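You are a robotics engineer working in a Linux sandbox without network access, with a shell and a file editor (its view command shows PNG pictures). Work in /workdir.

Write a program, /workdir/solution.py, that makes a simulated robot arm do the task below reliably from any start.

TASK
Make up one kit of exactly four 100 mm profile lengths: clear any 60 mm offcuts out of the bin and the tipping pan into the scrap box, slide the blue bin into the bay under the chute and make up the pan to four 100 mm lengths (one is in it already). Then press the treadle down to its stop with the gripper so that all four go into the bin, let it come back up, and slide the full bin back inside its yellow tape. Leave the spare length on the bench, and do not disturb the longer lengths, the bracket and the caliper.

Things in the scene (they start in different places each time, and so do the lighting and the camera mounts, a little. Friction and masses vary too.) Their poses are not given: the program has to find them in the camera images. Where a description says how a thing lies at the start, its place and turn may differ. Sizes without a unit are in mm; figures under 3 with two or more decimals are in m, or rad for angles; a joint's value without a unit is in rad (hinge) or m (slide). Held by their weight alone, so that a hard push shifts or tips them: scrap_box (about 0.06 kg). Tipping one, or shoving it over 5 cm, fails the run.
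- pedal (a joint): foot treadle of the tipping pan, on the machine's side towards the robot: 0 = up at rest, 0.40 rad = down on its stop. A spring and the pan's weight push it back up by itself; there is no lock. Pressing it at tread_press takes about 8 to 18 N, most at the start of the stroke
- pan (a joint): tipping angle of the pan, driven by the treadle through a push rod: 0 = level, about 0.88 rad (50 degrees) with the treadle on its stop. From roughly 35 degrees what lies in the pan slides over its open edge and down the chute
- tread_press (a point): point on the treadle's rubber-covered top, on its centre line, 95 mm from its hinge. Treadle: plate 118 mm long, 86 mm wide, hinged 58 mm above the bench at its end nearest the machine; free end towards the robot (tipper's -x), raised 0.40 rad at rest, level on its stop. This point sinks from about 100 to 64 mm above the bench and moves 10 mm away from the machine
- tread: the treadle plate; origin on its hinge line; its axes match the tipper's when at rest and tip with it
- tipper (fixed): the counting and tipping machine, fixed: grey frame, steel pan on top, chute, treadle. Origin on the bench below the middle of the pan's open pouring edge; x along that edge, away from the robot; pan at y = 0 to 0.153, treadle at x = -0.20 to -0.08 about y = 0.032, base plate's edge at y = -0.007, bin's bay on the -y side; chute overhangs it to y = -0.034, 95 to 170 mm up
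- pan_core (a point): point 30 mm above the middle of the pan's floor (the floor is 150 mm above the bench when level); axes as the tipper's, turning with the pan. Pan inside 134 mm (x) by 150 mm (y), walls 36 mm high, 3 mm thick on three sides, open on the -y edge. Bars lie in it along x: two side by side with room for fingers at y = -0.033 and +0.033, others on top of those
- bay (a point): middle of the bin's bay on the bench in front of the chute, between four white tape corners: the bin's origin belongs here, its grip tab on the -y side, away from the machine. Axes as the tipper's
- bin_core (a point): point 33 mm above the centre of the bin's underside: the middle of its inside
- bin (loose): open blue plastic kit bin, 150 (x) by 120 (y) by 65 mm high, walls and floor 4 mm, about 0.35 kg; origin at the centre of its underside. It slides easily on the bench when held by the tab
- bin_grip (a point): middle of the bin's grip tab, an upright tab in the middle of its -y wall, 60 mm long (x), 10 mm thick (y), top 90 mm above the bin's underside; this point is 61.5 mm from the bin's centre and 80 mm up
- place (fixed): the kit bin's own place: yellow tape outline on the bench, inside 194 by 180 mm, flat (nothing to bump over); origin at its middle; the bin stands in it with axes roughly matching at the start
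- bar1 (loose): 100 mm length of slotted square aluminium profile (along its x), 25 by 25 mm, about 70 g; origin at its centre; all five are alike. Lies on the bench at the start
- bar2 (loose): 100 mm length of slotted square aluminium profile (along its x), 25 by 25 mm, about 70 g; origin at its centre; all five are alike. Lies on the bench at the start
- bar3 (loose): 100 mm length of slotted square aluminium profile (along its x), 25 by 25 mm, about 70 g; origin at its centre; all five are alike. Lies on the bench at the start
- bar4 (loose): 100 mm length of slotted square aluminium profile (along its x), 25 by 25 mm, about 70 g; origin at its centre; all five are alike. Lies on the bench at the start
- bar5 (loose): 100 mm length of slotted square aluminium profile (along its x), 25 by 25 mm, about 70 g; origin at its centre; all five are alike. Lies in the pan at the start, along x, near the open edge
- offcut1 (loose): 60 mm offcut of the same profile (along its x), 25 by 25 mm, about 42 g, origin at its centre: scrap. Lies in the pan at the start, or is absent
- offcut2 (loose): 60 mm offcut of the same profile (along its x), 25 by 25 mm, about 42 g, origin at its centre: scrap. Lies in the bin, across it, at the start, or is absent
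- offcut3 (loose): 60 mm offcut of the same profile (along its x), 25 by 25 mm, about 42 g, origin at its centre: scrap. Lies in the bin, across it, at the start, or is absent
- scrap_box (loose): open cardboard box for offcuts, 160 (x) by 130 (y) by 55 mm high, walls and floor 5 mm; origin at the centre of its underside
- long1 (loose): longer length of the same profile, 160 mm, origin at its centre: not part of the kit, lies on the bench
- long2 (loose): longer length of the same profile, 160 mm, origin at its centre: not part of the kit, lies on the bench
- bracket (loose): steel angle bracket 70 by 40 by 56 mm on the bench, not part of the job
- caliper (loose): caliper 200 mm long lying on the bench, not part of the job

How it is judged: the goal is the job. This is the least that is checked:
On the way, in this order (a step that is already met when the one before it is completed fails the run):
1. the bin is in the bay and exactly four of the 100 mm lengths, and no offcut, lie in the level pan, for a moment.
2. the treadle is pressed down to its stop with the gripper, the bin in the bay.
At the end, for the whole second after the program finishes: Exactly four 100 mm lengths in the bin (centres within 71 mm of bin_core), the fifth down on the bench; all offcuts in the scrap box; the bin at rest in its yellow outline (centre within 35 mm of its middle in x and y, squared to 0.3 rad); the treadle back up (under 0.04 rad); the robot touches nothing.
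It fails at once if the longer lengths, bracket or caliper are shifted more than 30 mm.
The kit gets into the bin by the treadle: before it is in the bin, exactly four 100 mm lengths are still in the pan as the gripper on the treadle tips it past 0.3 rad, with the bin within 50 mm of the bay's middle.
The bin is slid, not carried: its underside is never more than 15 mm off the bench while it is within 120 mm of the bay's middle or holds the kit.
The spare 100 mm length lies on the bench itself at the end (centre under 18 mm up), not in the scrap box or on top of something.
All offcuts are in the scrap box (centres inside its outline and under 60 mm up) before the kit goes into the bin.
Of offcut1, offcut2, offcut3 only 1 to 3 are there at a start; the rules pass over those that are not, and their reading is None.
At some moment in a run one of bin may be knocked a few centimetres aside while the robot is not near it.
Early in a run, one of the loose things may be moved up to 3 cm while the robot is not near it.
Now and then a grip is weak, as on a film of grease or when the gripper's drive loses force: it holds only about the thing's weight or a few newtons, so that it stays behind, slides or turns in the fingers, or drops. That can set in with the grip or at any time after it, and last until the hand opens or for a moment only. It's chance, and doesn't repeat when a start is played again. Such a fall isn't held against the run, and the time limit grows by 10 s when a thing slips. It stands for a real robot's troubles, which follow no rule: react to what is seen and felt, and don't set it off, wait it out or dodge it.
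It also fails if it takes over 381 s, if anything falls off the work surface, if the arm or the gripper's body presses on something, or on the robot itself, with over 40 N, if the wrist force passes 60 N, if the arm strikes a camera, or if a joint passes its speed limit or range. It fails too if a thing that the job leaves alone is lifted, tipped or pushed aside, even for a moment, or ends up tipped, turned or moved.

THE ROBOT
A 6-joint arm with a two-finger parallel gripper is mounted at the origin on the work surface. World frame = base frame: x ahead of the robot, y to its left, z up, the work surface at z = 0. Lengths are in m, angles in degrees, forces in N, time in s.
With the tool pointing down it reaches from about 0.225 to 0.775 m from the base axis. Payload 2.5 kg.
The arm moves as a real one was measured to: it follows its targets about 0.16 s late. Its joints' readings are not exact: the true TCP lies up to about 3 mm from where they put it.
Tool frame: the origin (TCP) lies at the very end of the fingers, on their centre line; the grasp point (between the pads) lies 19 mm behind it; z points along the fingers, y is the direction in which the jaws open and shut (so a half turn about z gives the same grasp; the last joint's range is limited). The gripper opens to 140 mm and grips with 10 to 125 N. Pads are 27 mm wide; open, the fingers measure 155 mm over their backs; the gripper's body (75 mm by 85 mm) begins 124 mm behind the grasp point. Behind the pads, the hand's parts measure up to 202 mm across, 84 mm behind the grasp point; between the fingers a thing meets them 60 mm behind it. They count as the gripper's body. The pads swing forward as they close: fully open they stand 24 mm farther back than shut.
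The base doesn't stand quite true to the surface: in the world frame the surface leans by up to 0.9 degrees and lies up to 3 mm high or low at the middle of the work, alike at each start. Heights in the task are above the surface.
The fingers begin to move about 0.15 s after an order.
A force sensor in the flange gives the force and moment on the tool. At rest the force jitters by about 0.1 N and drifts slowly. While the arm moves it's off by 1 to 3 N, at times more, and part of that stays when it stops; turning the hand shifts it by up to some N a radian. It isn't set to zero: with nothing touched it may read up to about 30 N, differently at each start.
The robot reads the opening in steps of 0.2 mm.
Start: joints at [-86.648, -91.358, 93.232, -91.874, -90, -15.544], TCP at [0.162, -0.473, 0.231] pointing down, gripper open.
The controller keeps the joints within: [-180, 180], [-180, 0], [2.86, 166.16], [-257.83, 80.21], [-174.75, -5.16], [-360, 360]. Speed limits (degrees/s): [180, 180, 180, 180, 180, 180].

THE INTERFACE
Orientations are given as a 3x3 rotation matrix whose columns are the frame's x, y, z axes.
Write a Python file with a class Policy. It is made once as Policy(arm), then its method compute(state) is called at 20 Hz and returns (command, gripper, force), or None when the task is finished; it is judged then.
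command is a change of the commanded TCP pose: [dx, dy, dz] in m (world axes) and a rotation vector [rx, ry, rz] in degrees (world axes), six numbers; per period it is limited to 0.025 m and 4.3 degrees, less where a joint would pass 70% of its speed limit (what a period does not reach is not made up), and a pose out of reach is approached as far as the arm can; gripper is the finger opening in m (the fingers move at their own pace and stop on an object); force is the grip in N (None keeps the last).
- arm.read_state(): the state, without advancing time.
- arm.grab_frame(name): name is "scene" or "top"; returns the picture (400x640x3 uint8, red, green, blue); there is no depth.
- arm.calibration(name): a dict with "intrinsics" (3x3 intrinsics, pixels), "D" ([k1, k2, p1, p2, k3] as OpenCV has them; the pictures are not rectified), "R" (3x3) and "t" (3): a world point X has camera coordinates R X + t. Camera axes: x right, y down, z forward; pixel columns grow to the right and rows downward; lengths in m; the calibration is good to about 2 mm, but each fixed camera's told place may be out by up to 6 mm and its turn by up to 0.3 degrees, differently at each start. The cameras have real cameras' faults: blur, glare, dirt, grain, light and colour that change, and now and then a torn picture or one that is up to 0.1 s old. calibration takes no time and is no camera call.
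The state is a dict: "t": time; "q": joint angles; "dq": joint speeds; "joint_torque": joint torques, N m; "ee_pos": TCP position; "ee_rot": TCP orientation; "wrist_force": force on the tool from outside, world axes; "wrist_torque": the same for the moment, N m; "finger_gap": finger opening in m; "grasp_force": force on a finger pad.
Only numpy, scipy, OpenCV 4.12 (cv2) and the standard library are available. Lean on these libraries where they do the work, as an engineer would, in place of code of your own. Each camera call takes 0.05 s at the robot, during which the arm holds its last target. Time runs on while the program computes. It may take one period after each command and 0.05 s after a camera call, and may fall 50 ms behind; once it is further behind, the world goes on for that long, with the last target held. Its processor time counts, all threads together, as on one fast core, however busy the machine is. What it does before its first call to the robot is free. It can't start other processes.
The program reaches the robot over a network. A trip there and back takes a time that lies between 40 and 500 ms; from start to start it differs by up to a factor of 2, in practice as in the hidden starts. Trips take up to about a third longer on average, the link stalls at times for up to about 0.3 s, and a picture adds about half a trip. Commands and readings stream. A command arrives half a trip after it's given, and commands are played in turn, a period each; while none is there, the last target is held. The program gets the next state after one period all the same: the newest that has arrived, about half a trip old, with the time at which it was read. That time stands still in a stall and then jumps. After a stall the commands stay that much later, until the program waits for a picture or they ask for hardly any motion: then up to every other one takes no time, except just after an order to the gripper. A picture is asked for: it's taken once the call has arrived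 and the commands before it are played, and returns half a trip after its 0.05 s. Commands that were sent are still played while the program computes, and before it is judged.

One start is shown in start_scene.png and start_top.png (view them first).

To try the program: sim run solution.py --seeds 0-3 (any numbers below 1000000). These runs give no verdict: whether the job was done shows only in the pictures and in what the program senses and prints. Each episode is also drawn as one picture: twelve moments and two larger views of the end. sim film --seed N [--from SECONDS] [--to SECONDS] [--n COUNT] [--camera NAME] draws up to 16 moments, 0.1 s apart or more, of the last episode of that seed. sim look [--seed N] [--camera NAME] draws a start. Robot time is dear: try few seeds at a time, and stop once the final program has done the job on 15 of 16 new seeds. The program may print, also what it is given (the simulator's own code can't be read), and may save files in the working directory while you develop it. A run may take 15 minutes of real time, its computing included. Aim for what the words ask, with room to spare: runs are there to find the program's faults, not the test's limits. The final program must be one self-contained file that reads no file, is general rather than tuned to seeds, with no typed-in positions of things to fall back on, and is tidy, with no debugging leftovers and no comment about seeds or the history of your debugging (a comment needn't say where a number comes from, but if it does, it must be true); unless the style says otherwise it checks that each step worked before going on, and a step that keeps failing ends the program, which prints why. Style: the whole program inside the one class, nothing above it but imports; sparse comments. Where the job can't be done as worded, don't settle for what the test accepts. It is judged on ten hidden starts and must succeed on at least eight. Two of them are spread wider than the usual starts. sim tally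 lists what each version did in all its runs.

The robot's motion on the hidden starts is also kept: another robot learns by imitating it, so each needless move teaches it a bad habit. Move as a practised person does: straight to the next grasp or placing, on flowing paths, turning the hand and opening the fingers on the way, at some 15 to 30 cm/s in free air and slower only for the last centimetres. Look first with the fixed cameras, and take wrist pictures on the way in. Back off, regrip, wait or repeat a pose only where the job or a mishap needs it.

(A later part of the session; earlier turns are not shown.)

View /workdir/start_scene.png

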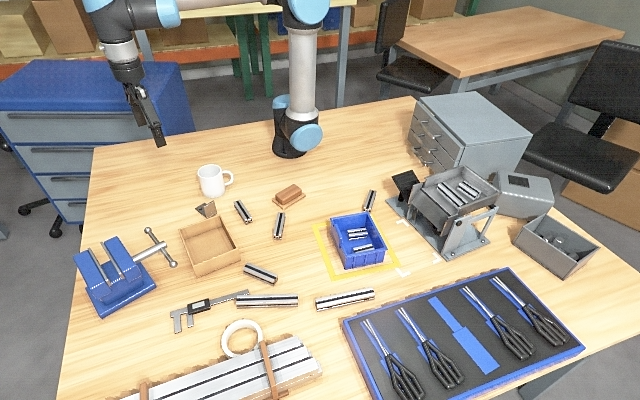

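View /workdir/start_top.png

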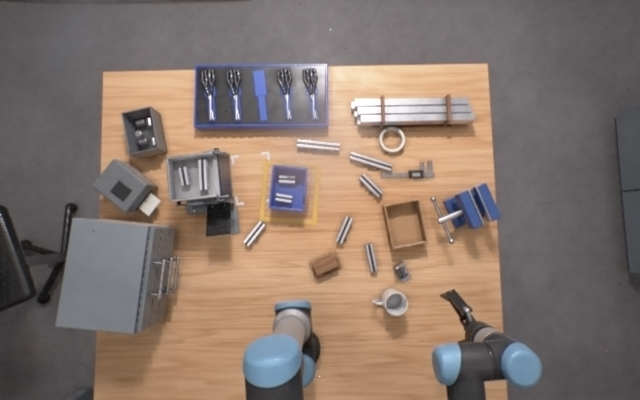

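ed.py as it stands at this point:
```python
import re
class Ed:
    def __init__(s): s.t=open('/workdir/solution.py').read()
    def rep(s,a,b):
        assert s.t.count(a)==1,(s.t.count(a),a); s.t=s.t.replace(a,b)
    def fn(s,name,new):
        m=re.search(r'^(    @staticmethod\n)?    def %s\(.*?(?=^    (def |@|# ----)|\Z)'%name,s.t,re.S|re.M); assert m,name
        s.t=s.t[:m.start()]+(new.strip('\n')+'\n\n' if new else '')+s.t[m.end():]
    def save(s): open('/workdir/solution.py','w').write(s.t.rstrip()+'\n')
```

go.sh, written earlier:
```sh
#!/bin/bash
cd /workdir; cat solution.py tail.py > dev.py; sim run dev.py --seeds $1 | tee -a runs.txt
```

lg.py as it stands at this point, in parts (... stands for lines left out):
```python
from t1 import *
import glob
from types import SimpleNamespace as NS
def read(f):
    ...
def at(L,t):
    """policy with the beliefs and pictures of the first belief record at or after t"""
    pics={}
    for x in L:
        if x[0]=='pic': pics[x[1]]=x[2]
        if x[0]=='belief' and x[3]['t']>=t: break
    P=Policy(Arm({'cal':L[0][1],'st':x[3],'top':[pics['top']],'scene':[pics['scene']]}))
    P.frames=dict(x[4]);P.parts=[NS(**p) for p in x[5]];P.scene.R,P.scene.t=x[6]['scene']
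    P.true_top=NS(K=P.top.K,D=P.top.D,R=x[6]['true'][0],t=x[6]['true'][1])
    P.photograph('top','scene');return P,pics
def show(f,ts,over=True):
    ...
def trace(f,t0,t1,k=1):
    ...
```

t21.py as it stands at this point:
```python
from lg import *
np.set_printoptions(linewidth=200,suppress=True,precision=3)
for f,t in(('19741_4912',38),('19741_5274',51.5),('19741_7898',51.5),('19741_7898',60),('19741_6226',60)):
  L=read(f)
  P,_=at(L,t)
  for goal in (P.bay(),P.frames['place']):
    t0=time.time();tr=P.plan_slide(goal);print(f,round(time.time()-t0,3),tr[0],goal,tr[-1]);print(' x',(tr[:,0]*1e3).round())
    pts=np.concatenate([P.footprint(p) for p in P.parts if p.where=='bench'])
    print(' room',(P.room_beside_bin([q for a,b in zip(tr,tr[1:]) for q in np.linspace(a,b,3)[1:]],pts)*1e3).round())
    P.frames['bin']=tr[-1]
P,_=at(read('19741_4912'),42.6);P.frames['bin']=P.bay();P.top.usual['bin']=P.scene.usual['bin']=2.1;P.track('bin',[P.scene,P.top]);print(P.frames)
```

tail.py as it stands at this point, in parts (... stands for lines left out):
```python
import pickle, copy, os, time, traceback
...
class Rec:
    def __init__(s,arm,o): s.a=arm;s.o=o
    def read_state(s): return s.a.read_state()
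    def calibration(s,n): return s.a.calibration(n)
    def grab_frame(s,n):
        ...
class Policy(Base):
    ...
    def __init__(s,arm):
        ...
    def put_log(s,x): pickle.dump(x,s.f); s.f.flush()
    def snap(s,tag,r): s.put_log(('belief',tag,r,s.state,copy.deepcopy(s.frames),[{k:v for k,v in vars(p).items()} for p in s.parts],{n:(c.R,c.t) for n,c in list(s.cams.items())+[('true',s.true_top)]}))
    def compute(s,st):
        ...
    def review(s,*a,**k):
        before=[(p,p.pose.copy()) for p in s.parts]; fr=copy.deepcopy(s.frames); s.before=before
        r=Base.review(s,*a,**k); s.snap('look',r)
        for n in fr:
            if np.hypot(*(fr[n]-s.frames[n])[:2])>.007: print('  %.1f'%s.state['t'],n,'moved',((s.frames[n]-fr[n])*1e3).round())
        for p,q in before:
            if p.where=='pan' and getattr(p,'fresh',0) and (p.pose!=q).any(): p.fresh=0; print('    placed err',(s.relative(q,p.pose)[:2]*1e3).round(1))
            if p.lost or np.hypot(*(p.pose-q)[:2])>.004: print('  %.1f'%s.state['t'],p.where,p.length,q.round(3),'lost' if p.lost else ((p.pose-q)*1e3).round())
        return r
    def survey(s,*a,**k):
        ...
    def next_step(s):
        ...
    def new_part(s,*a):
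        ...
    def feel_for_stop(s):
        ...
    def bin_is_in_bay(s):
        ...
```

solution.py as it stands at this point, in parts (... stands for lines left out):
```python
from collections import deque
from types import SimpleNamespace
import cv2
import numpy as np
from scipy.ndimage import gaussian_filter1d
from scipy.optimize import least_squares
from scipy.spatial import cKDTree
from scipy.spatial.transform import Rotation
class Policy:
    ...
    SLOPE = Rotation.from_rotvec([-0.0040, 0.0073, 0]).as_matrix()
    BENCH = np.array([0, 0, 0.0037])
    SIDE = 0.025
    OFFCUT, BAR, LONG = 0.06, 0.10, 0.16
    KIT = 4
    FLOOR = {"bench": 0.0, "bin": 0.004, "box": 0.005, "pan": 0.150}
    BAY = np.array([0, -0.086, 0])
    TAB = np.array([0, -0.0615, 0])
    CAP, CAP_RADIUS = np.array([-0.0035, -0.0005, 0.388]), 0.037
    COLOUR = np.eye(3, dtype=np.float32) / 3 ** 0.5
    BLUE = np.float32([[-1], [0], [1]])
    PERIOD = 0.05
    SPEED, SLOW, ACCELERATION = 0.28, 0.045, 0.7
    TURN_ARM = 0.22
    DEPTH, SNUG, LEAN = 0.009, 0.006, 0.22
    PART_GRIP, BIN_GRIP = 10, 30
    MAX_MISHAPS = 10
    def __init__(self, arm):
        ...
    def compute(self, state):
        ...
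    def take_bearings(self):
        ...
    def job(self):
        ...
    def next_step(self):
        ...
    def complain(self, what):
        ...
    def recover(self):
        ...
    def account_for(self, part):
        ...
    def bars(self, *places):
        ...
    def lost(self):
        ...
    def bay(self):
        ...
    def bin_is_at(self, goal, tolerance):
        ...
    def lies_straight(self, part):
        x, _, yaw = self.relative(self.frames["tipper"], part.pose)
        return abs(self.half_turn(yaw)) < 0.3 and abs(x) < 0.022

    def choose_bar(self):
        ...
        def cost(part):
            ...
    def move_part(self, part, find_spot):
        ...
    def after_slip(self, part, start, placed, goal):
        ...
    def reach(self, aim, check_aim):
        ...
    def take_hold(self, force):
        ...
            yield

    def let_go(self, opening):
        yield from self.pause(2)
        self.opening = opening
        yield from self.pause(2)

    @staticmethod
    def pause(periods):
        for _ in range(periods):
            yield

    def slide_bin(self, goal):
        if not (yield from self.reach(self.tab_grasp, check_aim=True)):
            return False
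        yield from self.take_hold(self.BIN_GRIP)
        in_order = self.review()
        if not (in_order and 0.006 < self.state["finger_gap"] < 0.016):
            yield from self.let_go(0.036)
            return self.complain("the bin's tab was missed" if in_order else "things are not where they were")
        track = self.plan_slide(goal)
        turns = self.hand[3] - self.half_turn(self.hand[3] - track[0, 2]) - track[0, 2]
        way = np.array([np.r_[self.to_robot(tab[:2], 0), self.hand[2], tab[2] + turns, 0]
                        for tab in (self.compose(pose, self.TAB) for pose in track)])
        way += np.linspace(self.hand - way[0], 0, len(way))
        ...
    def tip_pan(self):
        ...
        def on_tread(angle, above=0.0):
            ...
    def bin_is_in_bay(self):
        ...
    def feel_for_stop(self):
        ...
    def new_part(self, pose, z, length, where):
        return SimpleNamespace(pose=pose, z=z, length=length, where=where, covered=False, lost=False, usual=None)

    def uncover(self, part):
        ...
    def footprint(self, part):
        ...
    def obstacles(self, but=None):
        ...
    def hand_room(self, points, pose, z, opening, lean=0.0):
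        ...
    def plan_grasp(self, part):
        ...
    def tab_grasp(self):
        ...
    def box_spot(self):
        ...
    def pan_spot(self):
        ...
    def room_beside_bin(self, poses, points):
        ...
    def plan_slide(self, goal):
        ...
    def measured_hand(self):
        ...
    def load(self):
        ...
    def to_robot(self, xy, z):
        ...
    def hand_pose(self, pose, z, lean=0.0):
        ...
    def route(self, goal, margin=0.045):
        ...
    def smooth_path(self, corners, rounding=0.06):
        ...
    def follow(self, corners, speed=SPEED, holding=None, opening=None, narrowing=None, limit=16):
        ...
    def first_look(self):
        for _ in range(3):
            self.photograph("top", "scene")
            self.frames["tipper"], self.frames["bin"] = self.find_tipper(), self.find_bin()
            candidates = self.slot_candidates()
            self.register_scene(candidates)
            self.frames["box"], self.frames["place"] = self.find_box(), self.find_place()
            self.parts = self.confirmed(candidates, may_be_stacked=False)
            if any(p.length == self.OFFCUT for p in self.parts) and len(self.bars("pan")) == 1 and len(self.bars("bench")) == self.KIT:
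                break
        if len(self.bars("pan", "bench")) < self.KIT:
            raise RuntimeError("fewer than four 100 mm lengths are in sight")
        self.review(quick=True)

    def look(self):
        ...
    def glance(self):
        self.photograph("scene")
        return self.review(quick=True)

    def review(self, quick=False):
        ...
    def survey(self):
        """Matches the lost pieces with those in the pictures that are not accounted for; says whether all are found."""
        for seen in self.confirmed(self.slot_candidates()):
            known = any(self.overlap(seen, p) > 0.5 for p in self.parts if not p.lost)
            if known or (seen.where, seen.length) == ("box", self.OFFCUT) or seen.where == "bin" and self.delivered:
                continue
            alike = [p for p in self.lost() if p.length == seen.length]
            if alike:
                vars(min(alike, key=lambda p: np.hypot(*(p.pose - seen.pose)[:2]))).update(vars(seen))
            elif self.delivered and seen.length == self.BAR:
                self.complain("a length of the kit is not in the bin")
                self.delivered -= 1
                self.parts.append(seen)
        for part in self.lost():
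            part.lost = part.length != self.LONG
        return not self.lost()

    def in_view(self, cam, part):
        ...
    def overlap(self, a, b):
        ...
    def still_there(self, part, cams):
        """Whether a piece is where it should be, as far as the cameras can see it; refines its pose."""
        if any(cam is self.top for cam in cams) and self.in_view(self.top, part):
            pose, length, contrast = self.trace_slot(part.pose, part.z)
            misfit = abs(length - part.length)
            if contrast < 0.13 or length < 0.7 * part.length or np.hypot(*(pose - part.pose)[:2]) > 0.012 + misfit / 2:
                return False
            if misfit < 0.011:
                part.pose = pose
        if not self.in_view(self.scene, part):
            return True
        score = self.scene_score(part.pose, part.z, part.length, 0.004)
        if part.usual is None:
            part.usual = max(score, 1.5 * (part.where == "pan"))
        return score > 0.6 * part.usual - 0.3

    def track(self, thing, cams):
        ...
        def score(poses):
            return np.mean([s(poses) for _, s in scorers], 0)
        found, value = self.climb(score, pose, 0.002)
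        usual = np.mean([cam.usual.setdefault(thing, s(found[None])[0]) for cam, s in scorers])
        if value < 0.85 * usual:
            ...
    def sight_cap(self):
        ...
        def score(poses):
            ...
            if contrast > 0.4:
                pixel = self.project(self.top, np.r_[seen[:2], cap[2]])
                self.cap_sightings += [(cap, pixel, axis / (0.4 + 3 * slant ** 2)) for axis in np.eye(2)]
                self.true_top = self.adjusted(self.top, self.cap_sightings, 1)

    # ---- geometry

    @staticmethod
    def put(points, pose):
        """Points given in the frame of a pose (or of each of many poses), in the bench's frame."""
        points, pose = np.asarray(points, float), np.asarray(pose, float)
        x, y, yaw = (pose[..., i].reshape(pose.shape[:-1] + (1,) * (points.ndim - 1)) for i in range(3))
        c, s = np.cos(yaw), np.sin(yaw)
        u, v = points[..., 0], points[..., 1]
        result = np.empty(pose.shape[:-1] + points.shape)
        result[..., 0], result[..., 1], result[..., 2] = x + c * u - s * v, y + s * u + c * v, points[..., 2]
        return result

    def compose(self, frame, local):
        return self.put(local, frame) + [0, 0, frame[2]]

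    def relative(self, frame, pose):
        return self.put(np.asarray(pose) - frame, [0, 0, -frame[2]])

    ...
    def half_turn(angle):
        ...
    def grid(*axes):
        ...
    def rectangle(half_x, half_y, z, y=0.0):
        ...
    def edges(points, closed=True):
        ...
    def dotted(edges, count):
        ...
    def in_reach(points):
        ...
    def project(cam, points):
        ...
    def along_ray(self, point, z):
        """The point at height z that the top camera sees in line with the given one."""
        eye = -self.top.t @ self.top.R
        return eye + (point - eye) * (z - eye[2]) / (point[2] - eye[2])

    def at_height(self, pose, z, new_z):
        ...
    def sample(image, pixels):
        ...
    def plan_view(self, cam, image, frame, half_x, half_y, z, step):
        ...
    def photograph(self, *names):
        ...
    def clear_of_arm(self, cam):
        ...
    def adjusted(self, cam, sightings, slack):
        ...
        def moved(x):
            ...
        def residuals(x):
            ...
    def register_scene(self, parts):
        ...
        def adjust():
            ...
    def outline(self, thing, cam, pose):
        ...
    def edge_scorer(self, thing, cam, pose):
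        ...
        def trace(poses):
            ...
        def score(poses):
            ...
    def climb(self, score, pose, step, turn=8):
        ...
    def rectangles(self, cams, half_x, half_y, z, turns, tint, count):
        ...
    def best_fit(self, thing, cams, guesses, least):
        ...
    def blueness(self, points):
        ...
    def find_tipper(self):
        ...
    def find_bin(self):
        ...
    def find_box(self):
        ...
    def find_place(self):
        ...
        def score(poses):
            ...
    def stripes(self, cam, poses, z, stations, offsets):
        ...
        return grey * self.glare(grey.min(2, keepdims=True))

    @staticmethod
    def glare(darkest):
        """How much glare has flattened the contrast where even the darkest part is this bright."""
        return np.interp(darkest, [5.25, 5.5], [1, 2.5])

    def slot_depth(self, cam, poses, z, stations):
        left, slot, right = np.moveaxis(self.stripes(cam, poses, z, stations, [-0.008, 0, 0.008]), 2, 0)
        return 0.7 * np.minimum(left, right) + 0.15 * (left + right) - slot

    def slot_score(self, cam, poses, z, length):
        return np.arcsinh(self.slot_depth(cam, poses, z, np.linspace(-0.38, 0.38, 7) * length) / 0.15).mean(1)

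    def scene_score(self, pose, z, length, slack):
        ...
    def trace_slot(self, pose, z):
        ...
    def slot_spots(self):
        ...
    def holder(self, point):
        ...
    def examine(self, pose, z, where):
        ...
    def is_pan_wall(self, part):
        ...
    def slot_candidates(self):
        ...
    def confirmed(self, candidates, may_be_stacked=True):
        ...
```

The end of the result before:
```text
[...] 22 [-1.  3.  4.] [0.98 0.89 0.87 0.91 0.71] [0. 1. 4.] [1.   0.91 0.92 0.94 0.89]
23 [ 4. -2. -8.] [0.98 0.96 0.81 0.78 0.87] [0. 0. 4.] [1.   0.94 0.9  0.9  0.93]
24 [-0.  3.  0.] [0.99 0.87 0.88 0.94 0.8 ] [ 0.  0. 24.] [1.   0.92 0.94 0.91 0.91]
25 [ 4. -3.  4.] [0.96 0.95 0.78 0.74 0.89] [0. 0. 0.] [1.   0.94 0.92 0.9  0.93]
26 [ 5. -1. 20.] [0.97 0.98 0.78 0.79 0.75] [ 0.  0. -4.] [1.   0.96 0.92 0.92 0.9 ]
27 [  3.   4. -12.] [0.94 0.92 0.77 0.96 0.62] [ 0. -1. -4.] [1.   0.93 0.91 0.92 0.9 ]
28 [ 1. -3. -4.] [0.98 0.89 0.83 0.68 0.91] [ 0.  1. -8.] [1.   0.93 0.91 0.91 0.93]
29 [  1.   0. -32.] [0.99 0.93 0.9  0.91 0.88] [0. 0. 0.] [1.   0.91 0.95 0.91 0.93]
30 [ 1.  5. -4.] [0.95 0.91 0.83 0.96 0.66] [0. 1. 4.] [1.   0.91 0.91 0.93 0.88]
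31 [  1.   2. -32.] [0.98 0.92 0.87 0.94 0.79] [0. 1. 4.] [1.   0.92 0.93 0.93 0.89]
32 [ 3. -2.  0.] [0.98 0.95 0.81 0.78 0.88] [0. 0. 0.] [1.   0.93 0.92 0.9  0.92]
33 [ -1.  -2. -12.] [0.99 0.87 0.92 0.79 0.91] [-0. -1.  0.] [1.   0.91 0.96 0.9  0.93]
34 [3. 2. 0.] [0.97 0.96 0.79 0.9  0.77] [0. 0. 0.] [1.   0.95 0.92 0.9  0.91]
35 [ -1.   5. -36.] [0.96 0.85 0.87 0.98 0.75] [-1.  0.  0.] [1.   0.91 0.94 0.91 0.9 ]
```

```bash
cd /workdir && cat > e25.py <<'EOF'
from ed import Ed
e=Ed()
e.rep('''usual={})''','''usual={}, bias={})''')
e.rep('''            self.parts = self.confirmed(candidates, may_be_stacked=False)
''','''            self.parts = self.confirmed(candidates)
''')
e.rep('''        self.review(quick=True)

    def look(self):''','''        for cam in self.cams.values():
            for thing in ("bin", "box"):
                pose = self.frames[thing]
                fit, cam.usual[thing] = self.climb(self.edge_scorer(thing, cam, pose)[0], pose, 0.002)
                cam.bias[thing] = fit - pose
        self.review(quick=True)

    def look(self):''')
e.rep('''            return np.mean([s(poses) for _, s in scorers], 0)
        found, value = self.climb(score, pose, 0.002)
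        usual = np.mean([cam.usual.setdefault(thing, s(found[None])[0]) for cam, s in scorers])
''','''            return np.mean([rate(poses + cam.bias[thing]) for cam, rate in scorers], 0)
        found, value = self.climb(score, pose, 0.002)
        usual = np.mean([cam.usual[thing] for cam, _ in scorers])
''')
e.rep('''        for seen in self.confirmed(self.slot_candidates()):
            known = any(self.overlap(seen, p) > 0.5 for p in self.parts if not p.lost)
            if known or (seen.where, seen.length) == ("box", self.OFFCUT) or seen.where == "bin" and self.delivered:
                continue
''','''        strays = [seen for seen in self.slot_candidates()
                  if not any(self.overlap(seen, p) > 0.5 for p in self.parts if not p.lost)
                  and (seen.where, seen.length) != ("box", self.OFFCUT) and not (seen.where == "bin" and self.delivered)]
        for seen in self.confirmed(strays, may_lean=True):
''')
e.fn('confirmed','''    def confirmed(self, candidates, may_lean=False):
        """The candidates that are plain to see or that the scene camera sees too."""
        found = []
        for part in candidates:
            score = self.scene_score(part.pose, part.z, part.length, 0.003)
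            if may_lean and part.plain:
                score = self.find_height(part, score)
            part.merit += 0.1 * score
            if score > 1.0 or part.plain:
                found.append(part)
        parts = []
        for part in sorted(found, key=lambda p: -p.merit):
            if not any(self.overlap(part, other) > 0.5 for other in parts):
                parts.append(part)
        return parts

    def find_height(self, part, score_on_floor):
        """Raises a piece along the top camera's rays if the scene camera sees it on or against something."""
        along = np.linspace(-0.38, 0.38, 7)
        points = self.put(self.grid(along * part.length, [-0.008, 0, 0.008], [part.z]), part.pose)
        rises = self.grid(np.arange(0.008, 0.033, 0.002), np.arange(-0.5, 0.51, 0.05) * part.length)
        rises = rises[rises[:, 0] > abs(rises[:, 1]) / 2 - 0.006]
        heights = part.z + rises[:, :1] + rises[:, 1:] * np.repeat(along, 3)
        grey = self.sample(self.scene.grey, self.project(self.scene, self.along_ray(points, heights[..., None])))
        scores = self.rate_slot(self.depth_of(grey.reshape(len(rises), -1, 3)))
        if scores.max() < max(score_on_floor + 0.6, 1.4):
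            return score_on_floor
        rise, slope = rises[scores.argmax()]
        part.pose, part.z, part.leans = self.at_height(part.pose, part.z, part.z + rise), part.z + rise, abs(slope) > 0.012
        return scores.max()
''')
e.fn('slot_depth','''    @staticmethod
    def depth_of(stripes):
        left, slot, right = np.moveaxis(stripes, 2, 0)
        return 0.7 * np.minimum(left, right) + 0.15 * (left + right) - slot

    @staticmethod
    def rate_slot(depths):
        return np.arcsinh(depths / 0.15).mean(1)

    def slot_depth(self, cam, poses, z, stations):
        return self.depth_of(self.stripes(cam, poses, z, stations, [-0.008, 0, 0.008]))
''')
e.rep('''        return np.arcsinh(self.slot_depth(cam, poses, z, np.linspace(-0.38, 0.38, 7) * length) / 0.15).mean(1)''',
'''        return self.rate_slot(self.slot_depth(cam, poses, z, np.linspace(-0.38, 0.38, 7) * length))''')
e.rep('''(z - eye[2]) / (point[2] - eye[2])''','''(z - eye[2]) / (point[..., 2:] - eye[2])''')
e.rep('''covered=False, lost=False, usual=None)''','''covered=False, lost=False, leans=False, usual=None)''')
e.rep('''        return abs(self.half_turn(yaw)) < 0.3 and abs(x) < 0.022''','''        return abs(self.half_turn(yaw)) < 0.3 and abs(x) < 0.022 and not part.leans''')
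e.rep('''        if not self.in_view(self.scene, part):
            return True''','''        if part.leans or not self.in_view(self.scene, part):
            return True''')
e.save()
s=open('lg.py').read()
s=s.replace("P.parts=[NS(**p) for p in x[5]]","P.parts=[NS(**{'leans':False,**p}) for p in x[5]]")
open('lg.py','w').write(s)
EOF
python3 e25.py; export OPENBLAS_NUM_THREADS=1; cat > t25.py <<'EOF'
from lg import *
np.set_printoptions(precision=3,suppress=True,linewidth=200)
def go(P,tag):
    for p in P.slot_candidates():
        z=p.z;s0=P.scene_score(p.pose,p.z,p.length,.003);s=P.find_height(p,s0)
        if tag or p.z!=z: print(tag,p.where,p.length,p.pose,'plain',p.plain,'rise',round(p.z-z,3),p.leans,round(s0,2),round(s,2))
for f,t in (('19980_1337',35.7),('19341_6226',52.9),('19741_4912',42.6)):
    P,_=at(read(f),t);go(P,f)
for k in range(36):
    P=Policy(Arm(load(k)));P.first_look();print(k,len(P.parts),len(P.lost()));go(P,'')
EOF
python3 t25.py | grep -v '^[0-9]* [0-9]* 0$'
```

```text
19980_1337 pan 0.1 [0.535 0.275 2.994] plain True rise 0.0 False 2.83 2.83
19980_1337 pan 0.1 [0.509 0.346 2.91 ] plain False rise 0.018 True 1.83 3.03
19980_1337 bench 0.1 [ 0.497 -0.182  0.289] plain True rise 0.0 False 2.87 2.87
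19980_1337 bench 0.16 [ 0.754 -0.046  1.722] plain True rise 0.0 False 2.89 2.89
19980_1337 bench 0.1 [ 0.633 -0.195  0.217] plain True rise 0.0 False 2.8 2.8
19980_1337 bench 0.16 [ 0.727 -0.257  1.263] plain True rise 0.0 False 2.7 2.7
19980_1337 box 0.06 [ 0.514 -0.412  1.577] plain False rise 0.0 False 2.59 2.59
19980_1337 bench 0.06 [0.244 0.464 3.042] plain False rise 0.0 False -0.33 -0.33
19341_6226 pan 0.1 [0.63  0.288 0.044] plain True rise 0.0 False 2.83 2.83
19341_6226 pan 0.1 [0.634 0.212 0.075] plain True rise 0.0 False 3.09 3.09
19341_6226 bench 0.1 [ 0.538 -0.218  0.825] plain True rise 0.0 False 3.07 3.07
19341_6226 box 0.06 [ 0.556 -0.393  1.547] plain True rise 0.0 False 2.27 2.27
19341_6226 bench 0.1 [ 0.425 -0.233  1.885] plain True rise 0.0 False 3.0 3.0
19341_6226 bench 0.16 [ 0.758 -0.065  1.523] plain True rise 0.0 False 3.06 3.06
19341_6226 box 0.06 [ 0.503 -0.393  1.521] plain True rise 0.0 False 2.35 2.35
19341_6226 bench 0.16 [ 0.724 -0.273  1.182] plain True rise 0.0 False 2.79 2.79
19341_6226 bench 0.06 [0.302 0.449 3.044] plain False rise 0.0 False -0.14 -0.14
19741_4912 pan 0.1 [0.649 0.237 0.143] plain True rise 0.0 False 2.65 2.65
19741_4912 pan 0.1 [0.643 0.285 0.064] plain True rise 0.0 False 2.07 2.07
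19741_4912 box 0.06 [ 0.359 -0.307  1.593] plain True rise 0.0 False 2.82 2.82
19741_4912 bench 0.1 [ 0.561 -0.317  3.01 ] plain True rise 0.0 False 2.84 2.84
19741_4912 bench 0.16 [ 0.736 -0.076  1.803] plain True rise 0.0 False 2.59 2.59
19741_4912 bench 0.16 [ 0.733 -0.264  1.068] plain True rise 0.0 False 2.88 2.88
19741_4912 bench 0.06 [0.584 0.181 1.453] plain False rise 0.0 False 0.27 0.27
 bench 0.1 [0.293 0.449 3.018] plain False rise 0.02 False -0.33 1.42
 bench 0.1 [0.291 0.451 3.035] plain False rise 0.016 False -0.68 1.61
```

```bash
cd /workdir && cat > e26.py <<'EOF'
from ed import Ed
e=Ed()
e.rep('''            if may_lean and part.plain:''','''            if may_lean and (part.plain or score > 1.0 or part.where != "bench"):''')
e.save()
EOF
python3 e26.py; export OPENBLAS_NUM_THREADS=1; ./go.sh 12-15 | grep -v "placed err"
```

```text
seed 12: ran (70.59 s, 1.05 s of it while the program computed)
  peaks (forces smoothed over 0.04 s; joint_speed as a share of its limit): {'wrist_N': 31.7, 'joint_speed': 0.38}
  printed:
    log /workdir/log/run_20947_1337.pkl
    0.7 move_part ('bin', 0.06, [0.632, 0.058, 1.581]) cal [ 0. -0.]
      12.1 bin moved [20. 32. 24.]
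    12.1 move_part ('pan', 0.06, [0.51, 0.342, 0.089]) cal [ 1.9 -1.9]
    22.6 move_part ('bench', 0.1, [0.447, 0.141, 2.356]) cal [ 1.6 -2.5]
    31.1 move_part ('bench', 0.1, [0.463, -0.021, 1.464]) cal [ 1.2 -3. ]
    39.6 move_part ('bench', 0.1, [0.496, -0.182, 0.289]) cal [ 1.5 -3.2]
    48.0 slide_bin  cal [ 1.5 -3.8]
    53.6 tip_pan  cal [ 1.5 -3.8]
        bay True [  0.   5. -16.]
        stop True 0.0605 2.4 16.0
    61.5 slide_bin  cal [ 1.5 -3.8]
      68.8 lost []
      68.8 survey True box60 box60 ben100 ben160 ben160
    Done: the kit is in the bin and the bin is in its place.
seed 13: ran (83.01 s, 1.17 s of it while the program computed)
  peaks (forces smoothed over 0.04 s; joint_speed as a share of its limit): {'wrist_N': 23.99, 'joint_speed': 0.32}
  printed:
    log /workdir/log/run_20947_8304.pkl
    0.6 move_part ('bin', 0.06, [0.52, -0.084, 1.596]) cal [0. 0.]
    10.9 move_part ('bin', 0.06, [0.59, -0.097, 1.631]) cal [-8.9 -8.2]
    19.9 move_part ('bench', 0.1, [0.477, 0.134, 2.144]) cal [-8.3 -8.3]
    28.2 move_part ('bench', 0.1, [0.391, -0.202, 0.511]) cal [-8.9 -8.7]
    37.2 move_part ('bench', 0.1, [0.602, -0.285, 1.634]) cal [-9.5 -9.1]
    47.0 slide_bin  cal [-9.5 -9.4]
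      51.6 pan 0.1 [ 0.652  0.277 -0.052] [-6. -0. 10.]
    54.2 tip_pan  cal [-9.4 -9.4]
        bay False [ 16. -44.  16.]
    57.9 s: the bin was moved out of the bay
    59.0 slide_bin  cal [-9.3 -9.5]
    64.4 tip_pan  cal [-9.2 -9.5]
        bay True [-3. -5. -0.]
        stop True 0.0606 2.8 17.4
    72.9 slide_bin  cal [-9.2 -9.5]
      81.3 lost []
      81.3 survey True box60 box60 ben100 ben160 ben160
    Done: the kit is in the bin and the bin is in its place.
seed 14: ran (86.28 s, 1.57 s of it while the program computed)
  peaks (forces smoothed over 0.04 s; joint_speed as a share of its limit): {'wrist_N': 27.48, 'joint_speed': 0.37}
  printed:
    log /workdir/log/run_20947_6349.pkl
    0.7 move_part ('bin', 0.06, [0.551, -0.074, 1.414]) cal [ 0. -0.]
    11.9 move_part ('bin', 0.06, [0.62, -0.075, 1.439]) cal [-1.5 -6.3]
    21.8 move_part ('pan', 0.06, [0.564, 0.375, 0.203]) cal [-1.7 -6. ]
      27.3 bin moved [ 12. -44.   0.]
    33.0 move_part ('bench', 0.1, [0.436, 0.02, 2.173]) cal [-1.7 -6.3]
    41.2 move_part ('bench', 0.1, [0.417, -0.113, 1.492]) cal [-1.3 -6.1]
    50.4 move_part ('bench', 0.1, [0.523, -0.34, 2.725]) cal [-1.5 -6.5]
    60.1 slide_bin  cal [-1.6 -6.6]
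    67.8 tip_pan  cal [-1.6 -6.6]
        bay True [ -1.   2. -16.]
        stop True 0.0605 2.6 15.9
    75.8 slide_bin  cal [-1.6 -6.6]
      84.5 lost []
      84.5 survey True box60 box60 box60^ ben100 ben160 ben160
    Done: the kit is in the bin and the bin is in its place.
seed 15: ran (68.51 s, 1.38 s of it while the program computed)
  peaks (forces smoothed over 0.04 s; joint_speed as a share of its limit): {'wrist_N': 24.2, 'joint_speed': 0.4}
  printed:
    log /workdir/log/run_20947_2715.pkl
    0.6 move_part ('bin', 0.06, [0.54, 0.065, 1.704]) cal [ 0. -0.]
    12.1 move_part ('pan', 0.1, [0.63, 0.328, 1.374]) cal [-3.1 -0.4]
    20.4 move_part ('bench', 0.1, [0.453, 0.149, 1.626]) cal [-3.3 -0.7]
      24.4 pan 0.1 [ 0.605  0.288 -0.125] [ -6.   4. -10.]
    28.4 move_part ('bench', 0.1, [0.475, -0.127, 0.254]) cal [-3.3 -0.9]
      32.4 bin moved [-62. -11. -48.]
      36.9 bin moved [-7. -2.  0.]
    36.9 move_part ('bench', 0.1, [0.467, -0.242, 2.479]) cal [-3.1 -1.7]
    45.8 slide_bin  cal [-3.2 -2.1]
    51.7 tip_pan  cal [-3.  -2.2]
        bay True [ -2.   4. -12.]
        stop True 0.0605 2.6 17.2
    59.7 slide_bin  cal [-3.  -2.2]
      66.8 lost []
      66.8 survey True box60 ben100 ben160 ben160
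    Done: the kit is in the bin and the bin is in its place.
seed 12 drawn, picture: /workdir/pics/film_75_12.png
seed 13 drawn, picture: /workdir/pics/film_75_13.png
seed 14 drawn, picture: /workdir/pics/film_75_14.png
seed 15 drawn, picture: /workdir/pics/film_75_15.png
4 run
```

```bash
cd /workdir && cat > ends.py <<'EOF'
import sys,cv2,numpy as np
ims=[]
for f in sys.argv[1:]:
    im=cv2.imread(f);h=im.shape[0]-675
    a=cv2.resize(im[675+40:675+340,80:500],None,fx=1.3,fy=1.3,interpolation=cv2.INTER_CUBIC);b=cv2.resize(im[675+130:675+430,640:1200],None,fx=1.3,fy=1.3,interpolation=cv2.INTER_CUBIC)
    z=np.hstack([a,b]);cv2.putText(z,f.split('_')[-1][:-4],(5,25),0,.9,(0,255,255),2);ims.append(z)
cv2.imwrite('pics/ends.png',np.vstack(ims))
EOF
python3 ends.py pics/film_75_1[2-5].png; export OPENBLAS_NUM_THREADS=1; python3 lg.py ov 20947_2715 0 20.3 24.3; grep -A22 "seed 15: ran" runs.txt | tail -23 | grep -i "placed"
```

View /workdir/pics/ends.png

```text
0.5833
20.45
24.3917
        placed err [-7.   3.6]
        placed err [-1.   3.3]
        placed err [-0.   2.7]
        placed err [-1.   2.6]
```

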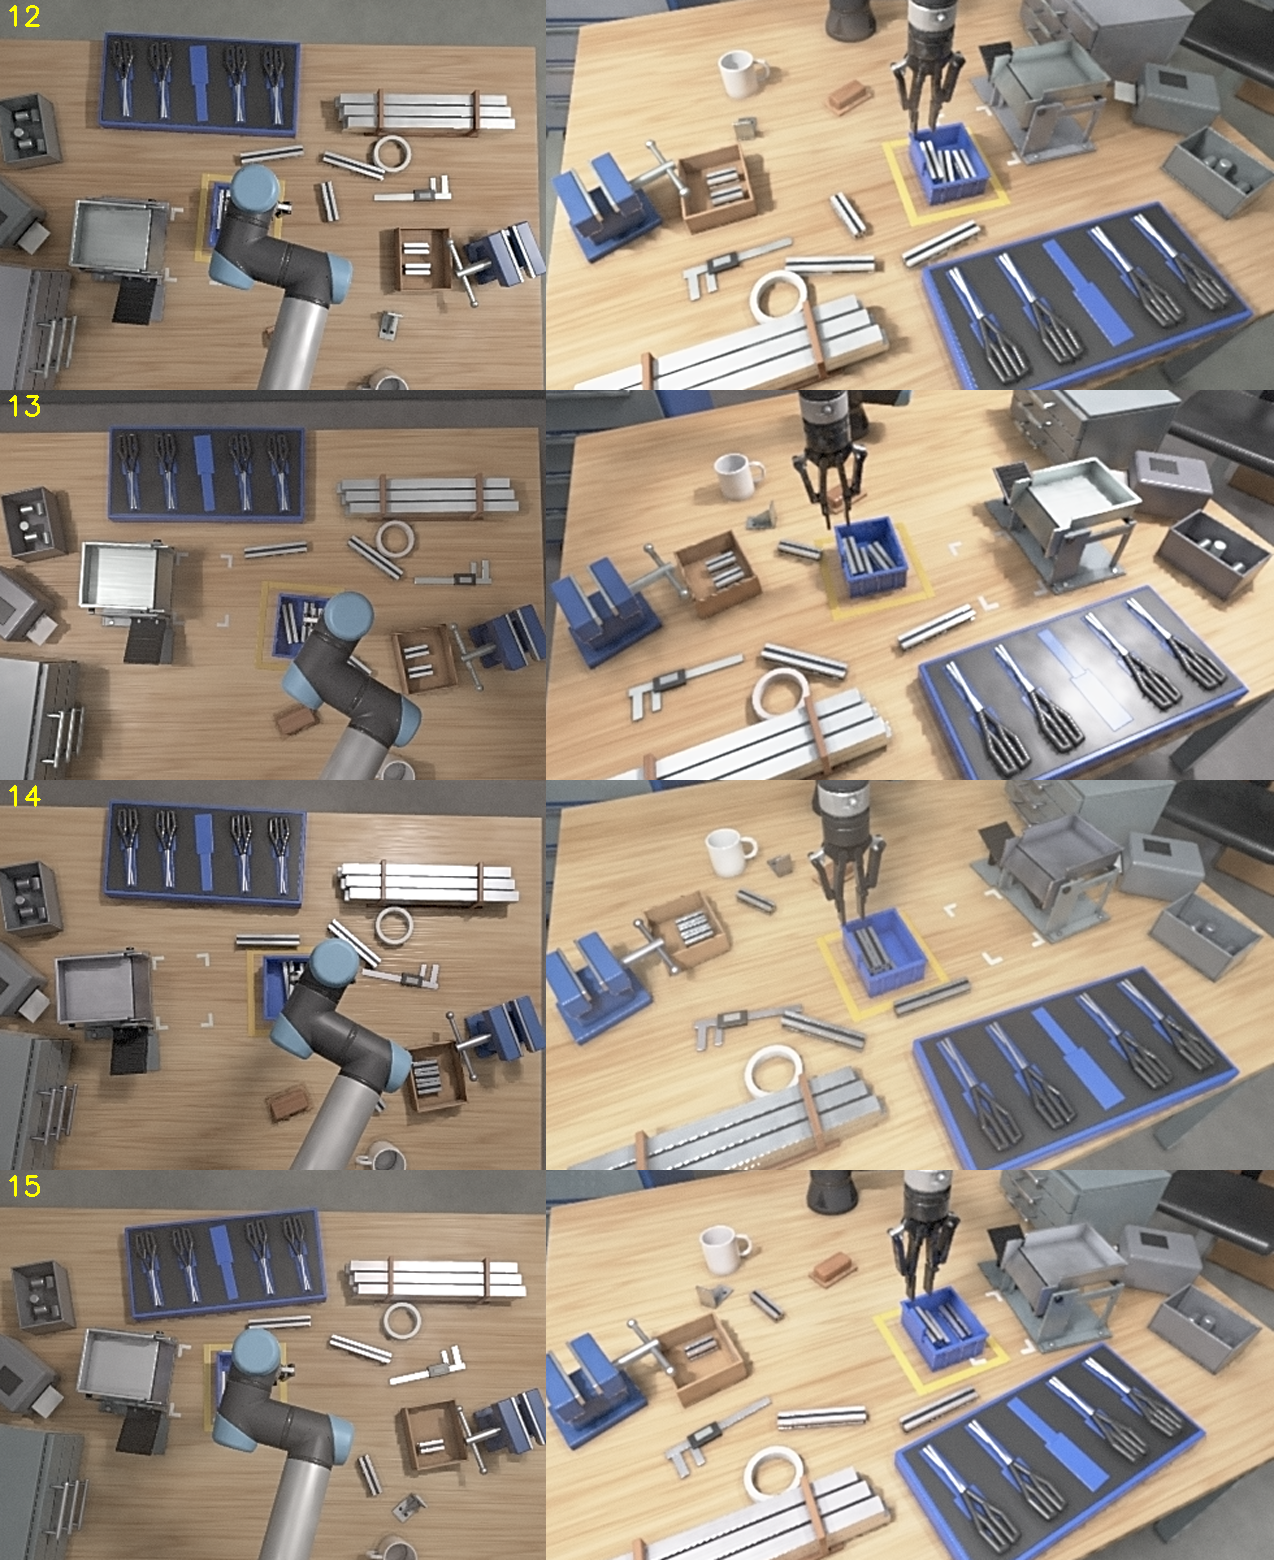

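```bash
cd /workdir && cat > drop.py <<'EOF'

import random
Rec2=Policy
class Policy(Rec2):
    MAX_MISHAPS=10
    def __init__(s,arm):
        s.rng=random.Random(int(abs(arm.calibration('top')['t'][0])*1e7%1e4)+7); s.drops=0; s.forced=0; s.last=False
        Rec2.__init__(s,arm)
    def follow(s,corners,*a,**k):
        g=Rec2.follow(s,corners,*a,**k); when=None
        if k.get('holding')==s.SIDE:
            if s.drops<3 and not s.last and s.rng.random()<.65:
                when=s.smooth_path(corners)[0][-1]*s.rng.uniform(.2,.97)
            s.last=when is not None
        gone=0;prev=s.hand
        while True:
            try: next(g)
            except StopIteration as e: return e.value
            gone+=np.linalg.norm((s.hand-prev)*[1,1,1,.22,.22]);prev=s.hand
            if when is not None and gone>when: when=None; s.forced=3; s.drops+=1; print('  DROP %.1f'%s.state['t'],s.hand.round(3))
            yield
    def compute(s,st):
        r=Rec2.compute(s,st)
        if r is not None and s.forced: s.forced-=1; r=(r[0],st['finger_gap']+.004,r[2])
        return r
EOF
cat solution.py tail.py drop.py > devdrop.py; sim run devdrop.py --seeds 16-19 | tee -a runs.txt | grep -v "placed err"
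```

```text
seed 16: ran (132.24 s, 3.12 s of it while the program computed)
  peaks (forces smoothed over 0.04 s; joint_speed as a share of its limit): {'wrist_N': 35.9, 'joint_speed': 0.5}
  printed:
    log /workdir/log/run_21155_3086.pkl
    0.8 move_part ('bin', 0.06, [0.462, -0.003, 1.528]) cal [-0. -0.]
      DROP 9.8 [ 0.384 -0.374  0.123 -1.406  0.   ]
    10.8 s: the piece slipped out of the fingers
      13.3 lost [('bench', 0.1, [0.481, 0.136, 0.546]), ('box', 0.06, [0.364, -0.444, 1.771])]
      13.3 survey False bin60 box60 pan60 ben100 ben100 ben100 ben100 pan100 ben160 ben160
      13.3 bench 0.1 [0.481 0.136 0.546] [-0. 29.  0.]
      13.3 box 0.06 [ 0.364 -0.444  1.771] lost
      14.6 lost [('box', 0.06, [0.364, -0.444, 1.771])]
      14.6 survey False bin60 box60 pan60 ben100 ben100 ben100 ben100 pan100 ben160 ben160
      14.6 box 0.06 [ 0.364 -0.444  1.771] lost
    14.6 s: a piece cannot be seen (box); going on with the rest
    14.6 move_part ('bin', 0.06, [0.534, 0.007, 1.521]) cal [5.5 5. ]
    25.1 move_part ('pan', 0.06, [0.55, 0.325, 0.017]) cal [5.9 4.9]
    35.9 move_part ('bench', 0.1, [0.481, 0.165, 0.547]) cal [5.8 4.6]
    43.9 s: the piece met something on the way down
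      48.6 lost [('pan', 0.1, [0.558, 0.259, 0.038]), ('pan', 0.1, [0.571, 0.321, -0.045])]
      48.6 survey True box60 box60^ box60^ ben100 ben100 ben100 ben100 pan100 ben160 ben160
      48.6 bench 0.1 [0.558 0.259 0.038] [  61. -170. 2814.]
      48.6 pan 0.1 [ 0.571  0.321 -0.045] [  -3.   -8. 1718.]
    48.6 move_part ('pan', 0.1, [0.568, 0.312, 1.673]) cal [5.6 4.9]
      DROP 55.0 [ 0.574  0.298  0.247 -0.98   0.   ]
    56.1 s: the piece slipped out of the fingers
      60.9 lost [('pan', 0.1, [0.568, 0.255, -0.045])]
      60.9 survey True box60 box60^ box60^ ben100 ben100 ben100 ben100 pan100 ben160 ben160
      60.9 pan 0.1 [ 0.568  0.255 -0.045] [  11.   44. 2294.]
    60.9 move_part ('pan', 0.1, [0.579, 0.299, 2.249]) cal [5.6 4.9]
    69.4 move_part ('bench', 0.1, [0.619, 0.088, 2.852]) cal [5.6 5. ]
      DROP 73.9 [ 0.621  0.113  0.234 -0.269  0.   ]
    75.0 s: the piece slipped out of the fingers
      79.9 lost [('bench', 0.1, [0.614, 0.149, -0.231])]
      79.9 survey True box60 box60^ box60^ ben100 ben100 ben100 ben100 pan100 ben160 ben160
      79.9 bench 0.1 [ 0.614  0.149 -0.231] [  -8.  -44. 2867.]
    79.9 move_part ('bench', 0.1, [0.606, 0.105, 2.635]) cal [5.8 5. ]
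    89.4 move_part ('bench', 0.1, [0.405, -0.219, 0.979]) cal [6.  4.9]
    98.7 move_part ('bench', 0.1, [0.478, -0.322, -0.07]) cal [5.8 4.6]
    108.1 slide_bin  cal [5.8 4.3]
    114.5 tip_pan  cal [6.  4.2]
        bay True [ -1.   4. -16.]
        stop True 0.0605 2.6 17.0
    122.6 slide_bin  cal [6.  4.2]
      130.5 lost []
      130.5 survey True box60 box60^ box60^ ben100 ben160 ben160
    Done: the kit is in the bin and the bin is in its place.
seed 17: ran (103.47 s, 3.23 s of it while the program computed)
  peaks (forces smoothed over 0.04 s; joint_speed as a share of its limit): {'wrist_N': 55.15, 'joint_speed': 0.4}
  printed:
    log /workdir/log/run_21155_6122.pkl
    0.5 move_part ('bin', 0.06, [0.597, 0.028, 1.571]) cal [0. 0.]
      DROP 8.6 [ 0.564 -0.154  0.147 -1.567  0.   ]
    9.6 s: the piece slipped out of the fingers
      12.0 lost [('bench', 0.06, [0.554, -0.203, -1.566])]
      12.0 survey True ben60 bin60 ben100 ben100 ben100 ben100 pan100 ben160 ben160
      12.0 bench 0.06 [ 0.554 -0.203 -1.566] [  -3.   63. 1715.]
    12.0 move_part ('bin', 0.06, [0.528, 0.016, 1.59]) cal [ 7.5 -7.9]
      21.9 bin moved [-31. -41.  18.]
    21.9 move_part ('bench', 0.06, [0.552, -0.14, 0.137]) cal [ 6.9 -8.3]
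      25.3 lost [('bench', 0.1, [0.42, 0.003, 2.067])]
      25.3 survey False box60 ben100 ben100 ben100 ben100 pan100 ben160 ben160
      25.3 bench 0.1 [0.42  0.003 2.067] lost
    26.5 s: the piece slipped out of the fingers
      27.0 lost [('bench', 0.1, [0.42, 0.003, 2.067])]
      27.0 survey True ben60 box60 ben100 ben100 ben100 ben100 pan100 ben160 ben160
    27.0 move_part ('bench', 0.06, [0.552, -0.14, 0.137]) cal [ 6.9 -9. ]
    30.4 s: the piece slipped out of the fingers
    31.1 move_part ('bench', 0.06, [0.552, -0.14, 0.137]) cal [ 6.9 -9.3]
      DROP 34.9 [ 0.558 -0.315  0.131 -0.571  0.   ]
    35.9 s: the piece slipped out of the fingers
      38.8 lost [('box', 0.06, [0.55, -0.415, 1.584])]
      38.8 survey True ben60 box60 ben100 ben100 ben100 ben100 pan100 ben160 ben160
      38.8 bench 0.06 [ 0.55  -0.415  1.584] [  18.   79. -691.]
    38.8 move_part ('bench', 0.06, [0.568, -0.336, 0.892]) cal [ 6.9 -9.4]
    45.5 move_part ('pan', 0.1, [0.611, 0.337, 2.61]) cal [ 6.9 -9.3]
    53.0 move_part ('bench', 0.1, [0.472, 0.173, 2.523]) cal [ 6.9 -9.8]
      DROP 58.2 [ 0.612  0.339  0.239 -0.078  0.   ]
    59.1 s: the piece slipped out of the fingers
      64.3 lost [('pan', 0.1, [0.616, 0.362, -0.035])]
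      64.3 survey True box60 box60 ben100 ben100 ben100 pan100 pan100 ben160 ben160
      64.3 pan 0.1 [ 0.616  0.362 -0.035] [-5. -8.  4.]
    64.3 move_part ('bench', 0.1, [0.419, 0.005, 2.063]) cal [ 6.8 -9.8]
    72.3 move_part ('bench', 0.1, [0.521, -0.198, 2.726]) cal [ 6.9 -9.8]
      76.5 pan 0.1 [ 0.612  0.353 -0.031] [-4. -0. 17.]
    80.7 slide_bin  cal [  6.9 -10. ]
    87.1 tip_pan  cal [  6.9 -10. ]
        bay True [-2. -5.  8.]
        stop True 0.0605 2.3 20.1
    94.8 slide_bin  cal [  6.9 -10. ]
      101.8 lost []
      101.8 survey True box60 box60 ben100 ben160 ben160
    Done: the kit is in the bin and the bin is in its place.
seed 18: ran (104.62 s, 2.92 s of it while the program computed)
  peaks (forces smoothed over 0.04 s; joint_speed as a share of its limit): {'wrist_N': 23.75, 'joint_speed': 0.42}
  printed:
    log /workdir/log/run_21154_1046.pkl
    0.5 move_part ('bin', 0.06, [0.606, 0.036, 1.728]) cal [-0.  0.]
    11.8 move_part ('bin', 0.06, [0.535, 0.039, 1.486]) cal [ 1.1 -2.5]
      DROP 19.1 [ 0.555 -0.337  0.126 -1.719  0.   ]
    20.0 s: the piece slipped out of the fingers
      22.8 lost [('box', 0.06, [0.559, -0.429, 1.406])]
      22.8 survey True ben60 box60 pan60 ben100 ben100 ben100 ben100 pan100 ben160 ben160
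      22.8 bench 0.06 [ 0.559 -0.429  1.406] [   30.    91. -1406.]
    22.8 move_part ('pan', 0.06, [0.618, 0.366, 2.96]) cal [ 0.2 -2.4]
      28.5 bin moved [61.  5. 44.]
    33.9 move_part ('bench', 0.06, [0.588, -0.337, 0.0]) cal [ 0.1 -2.8]
      DROP 38.7 [ 0.536 -0.422  0.115  1.248  0.   ]
    39.4 s: the piece slipped out of the fingers
      43.2 lost [('box', 0.06, [0.528, -0.428, 1.446])]
      43.2 survey False box60 box60 box60^ ben100 ben100 ben100 ben100 pan100 ben160 ben160
      43.2 box 0.06 [ 0.528 -0.428  1.446] lost
      44.1 lost [('box', 0.06, [0.528, -0.428, 1.446])]
      44.1 survey False box60 box60 box60^ ben100 ben100 ben100 ben100 pan100 ben160 ben160
      44.1 box 0.06 [ 0.528 -0.428  1.446] lost
    44.1 s: a piece cannot be seen (box); going on with the rest
    44.1 move_part ('bench', 0.1, [0.448, 0.153, 0.972]) cal [-0.2 -3. ]
    52.7 move_part ('bench', 0.1, [0.419, -0.049, 1.875]) cal [-0.4 -3.1]
      DROP 58.5 [ 0.521  0.152  0.225 -0.701  0.   ]
    59.5 s: the piece slipped out of the fingers
      64.2 lost [('bench', 0.1, [0.542, 0.192, -0.586])]
      64.2 survey True box60 box60 box60^ ben100 ben100 ben100 pan100 pan100 ben160 ben160
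      64.2 bench 0.1 [ 0.542  0.192 -0.586] [ -35.  -49. 2694.]
    64.2 move_part ('bench', 0.1, [0.507, 0.143, 2.107]) cal [-0.5 -3.4]
    72.8 move_part ('bench', 0.1, [0.635, -0.291, 1.918]) cal [-0.5 -3.4]
    82.0 slide_bin  cal [-0.5 -3.6]
    87.9 tip_pan  cal [-0.4 -3.5]
        bay True [-2.  2.  4.]
        stop True 0.0605 2.4 17.3
    95.7 slide_bin  cal [-0.4 -3.5]
      102.9 lost []
      102.9 survey True box60 box60 box60^ ben100 ben160 ben160
    Done: the kit is in the bin and the bin is in its place.
seed 19: ran (122.09 s, 8.43 s of it while the program computed)
  peaks (forces smoothed over 0.04 s; joint_speed as a share of its limit): {'wrist_N': 28.44, 'joint_speed': 0.41}
  printed:
    log /workdir/log/run_21155_4720.pkl
    0.7 move_part ('bin', 0.06, [0.628, -0.043, 1.404]) cal [ 0. -0.]
      DROP 8.9 [ 0.497 -0.207  0.144 -1.586  0.   ]
    10.0 s: the piece slipped out of the fingers
      12.3 lost [('bench', 0.16, [0.727, 0.014, 1.866]), ('bench', 0.06, [0.464, -0.249, -1.547])]
      12.3 survey True ben60 pan60 ben100 ben100 ben100 ben100 pan100 ben160 ben160
      12.3 bin moved [44. 33. 50.]
      12.3 bench 0.06 [ 0.464 -0.249 -1.547] [3.000e+00 6.700e+01 3.216e+03]
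    12.3 move_part ('bench', 0.06, [0.467, -0.182, 1.67]) cal [-4.9 -4.6]
      16.5 lost [('bench', 0.16, [0.727, 0.014, 1.866])]
      16.5 survey True pan60 ben100 ben100 ben100 ben100 pan100 ben160 ben160
      20.0 lost [('bench', 0.16, [0.727, 0.014, 1.866])]
      20.0 survey True box60 pan60 ben100 ben100 ben100 ben100 pan100 ben160 ben160
    20.0 move_part ('pan', 0.06, [0.566, 0.341, 0.017]) cal [-7.3 -5.7]
      25.4 lost [('bench', 0.16, [0.727, 0.014, 1.866])]
      25.4 survey True box60 ben100 ben100 ben100 ben100 pan100 ben160 ben160
      31.0 lost [('bench', 0.16, [0.727, 0.014, 1.866])]
      31.0 survey True box60 box60 ben100 ben100 ben100 ben100 pan100 ben160 ben160
    31.0 move_part ('bench', 0.1, [0.445, -0.099, 2.117]) cal [-7.6 -5.9]
      34.5 lost [('bench', 0.16, [0.727, 0.014, 1.866])]
      34.5 survey True box60 box60 ben100 ben100 ben100 pan100 ben160 ben160
    35.8 s: the piece slipped out of the fingers
      36.6 lost [('bench', 0.16, [0.727, 0.014, 1.866])]
      36.6 survey True box60 box60 ben100 ben100 ben100 ben100 pan100 ben160 ben160
    36.6 move_part ('bench', 0.1, [0.445, -0.099, 2.117]) cal [-7.2 -6.1]
      39.2 lost [('bench', 0.16, [0.727, 0.014, 1.866])]
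      39.2 survey True box60 box60 ben100 ben100 ben100 pan100 ben160 ben160
      DROP 41.3 [ 0.519  0.195  0.246 -0.397  0.   ]
    42.2 s: the piece slipped out of the fingers
      47.1 lost [('bench', 0.16, [0.727, 0.014, 1.866]), ('bench', 0.1, [0.532, 0.239, -0.305])]
      47.1 survey True box60 box60 ben100 ben100 ben100 ben100 pan100 ben160 ben160
      47.1 bench 0.1 [ 0.532  0.239 -0.305] [  39. -148. 1106.]
    47.1 move_part ('bench', 0.1, [0.571, 0.091, 0.801]) cal [-7.3 -6.3]
      52.3 lost [('bench', 0.16, [0.727, 0.014, 1.866])]
      52.3 survey True box60 box60 ben100 ben100 ben100 pan100 ben160 ben160
      56.7 lost [('bench', 0.16, [0.727, 0.014, 1.866])]
      56.7 survey True box60 box60 ben100 ben100 ben100 pan100 pan100 ben160 ben160
    56.7 move_part ('bench', 0.1, [0.701, -0.172, 0.441]) cal [-7.1 -6.1]
      61.5 lost [('bench', 0.16, [0.727, 0.014, 1.866])]
      61.5 survey True box60 box60 ben100 ben100 pan100 pan100 ben160 ben160
      66.1 lost [('bench', 0.16, [0.727, 0.014, 1.866])]
      66.1 survey True box60 box60 ben100 ben100 pan100 pan100 pan100^ ben160 ben160
    66.1 move_part ('bench', 0.1, [0.47, -0.255, 2.97]) cal [-7.2 -6.2]
      71.1 lost [('bench', 0.16, [0.727, 0.014, 1.866])]
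      71.1 survey True box60 box60 ben100 pan100 pan100 pan100^ ben160 ben160
      DROP 72.2 [ 0.474 -0.195  0.135 -3.293  0.   ]
    73.4 s: the piece slipped out of the fingers
      77.6 lost [('bench', 0.16, [0.727, 0.014, 1.866]), ('bench', 0.1, [0.482, -0.148, 3.005])]
      77.6 survey True box60 box60 ben100 ben100 pan100 pan100 pan100^ ben160 ben160
      77.6 bench 0.1 [ 0.482 -0.148  3.005] [  7. -22. -26.]
    77.6 move_part ('bench', 0.1, [0.49, -0.17, 2.979]) cal [-7.2 -6.2]
      81.6 lost [('bench', 0.16, [0.727, 0.014, 1.866])]
      81.6 survey True box60 box60 ben100 pan100 pan100 pan100^ ben160 ben160
      86.2 lost [('bench', 0.16, [0.727, 0.014, 1.866])]
      86.2 survey True box60 box60 ben100 pan100 pan100 pan100^ pan100^ ben160 ben160
    86.2 slide_bin  cal [-7.2 -6.4]
    93.0 tip_pan  cal [-7.1 -6.4]
        bay True [15.  1.  4.]
        stop True 0.0604 2.6 17.5
    102.0 slide_bin  cal [-7.1 -6.4]
      104.7 bin moved [ 0. -7. 52.]
      104.7 bench 0.1 [0.538 0.176 0.082] lost
      105.5 lost [('bench', 0.1, [0.538, 0.176, 0.082])]
      105.5 survey False box60 box60 ben100 ben160 ben160
      105.5 bench 0.1 [0.538 0.176 0.082] lost
    105.5 s: something was moved
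      109.7 lost [('bench', 0.1, [0.538, 0.176, 0.082])]
      109.7 survey False box60 box60 ben100 ben160 ben160
      109.7 bench 0.1 [0.538 0.176 0.082] lost
      110.8 lost [('bench', 0.1, [0.538, 0.176, 0.082])]
      110.8 survey False box60 box60 ben100 ben160 ben160
      110.8 bench 0.1 [0.538 0.176 0.082] lost
    110.8 s: a piece cannot be seen (bench); going on with the rest
    110.8 slide_bin  cal [-7.1 -6.3]
      120.3 lost []
    120.3 s: a length of the kit is not in the bin
      120.3 survey True box60 box60 ben100 ben100 ben160 ben160
    120.3 move_part ('bench', 0.1, [0.518, 0.219, 3.044]) cal [-7.1 -6.2]
    Giving up: there is no room for the fingers beside a piece (bench)
seed 16 drawn, picture: /workdir/pics/film_79_16.png
seed 17 drawn, picture: /workdir/pics/film_79_17.png
seed 18 drawn, picture: /workdir/pics/film_79_18.png
seed 19 drawn, picture: /workdir/pics/film_79_19.png
4 run
```

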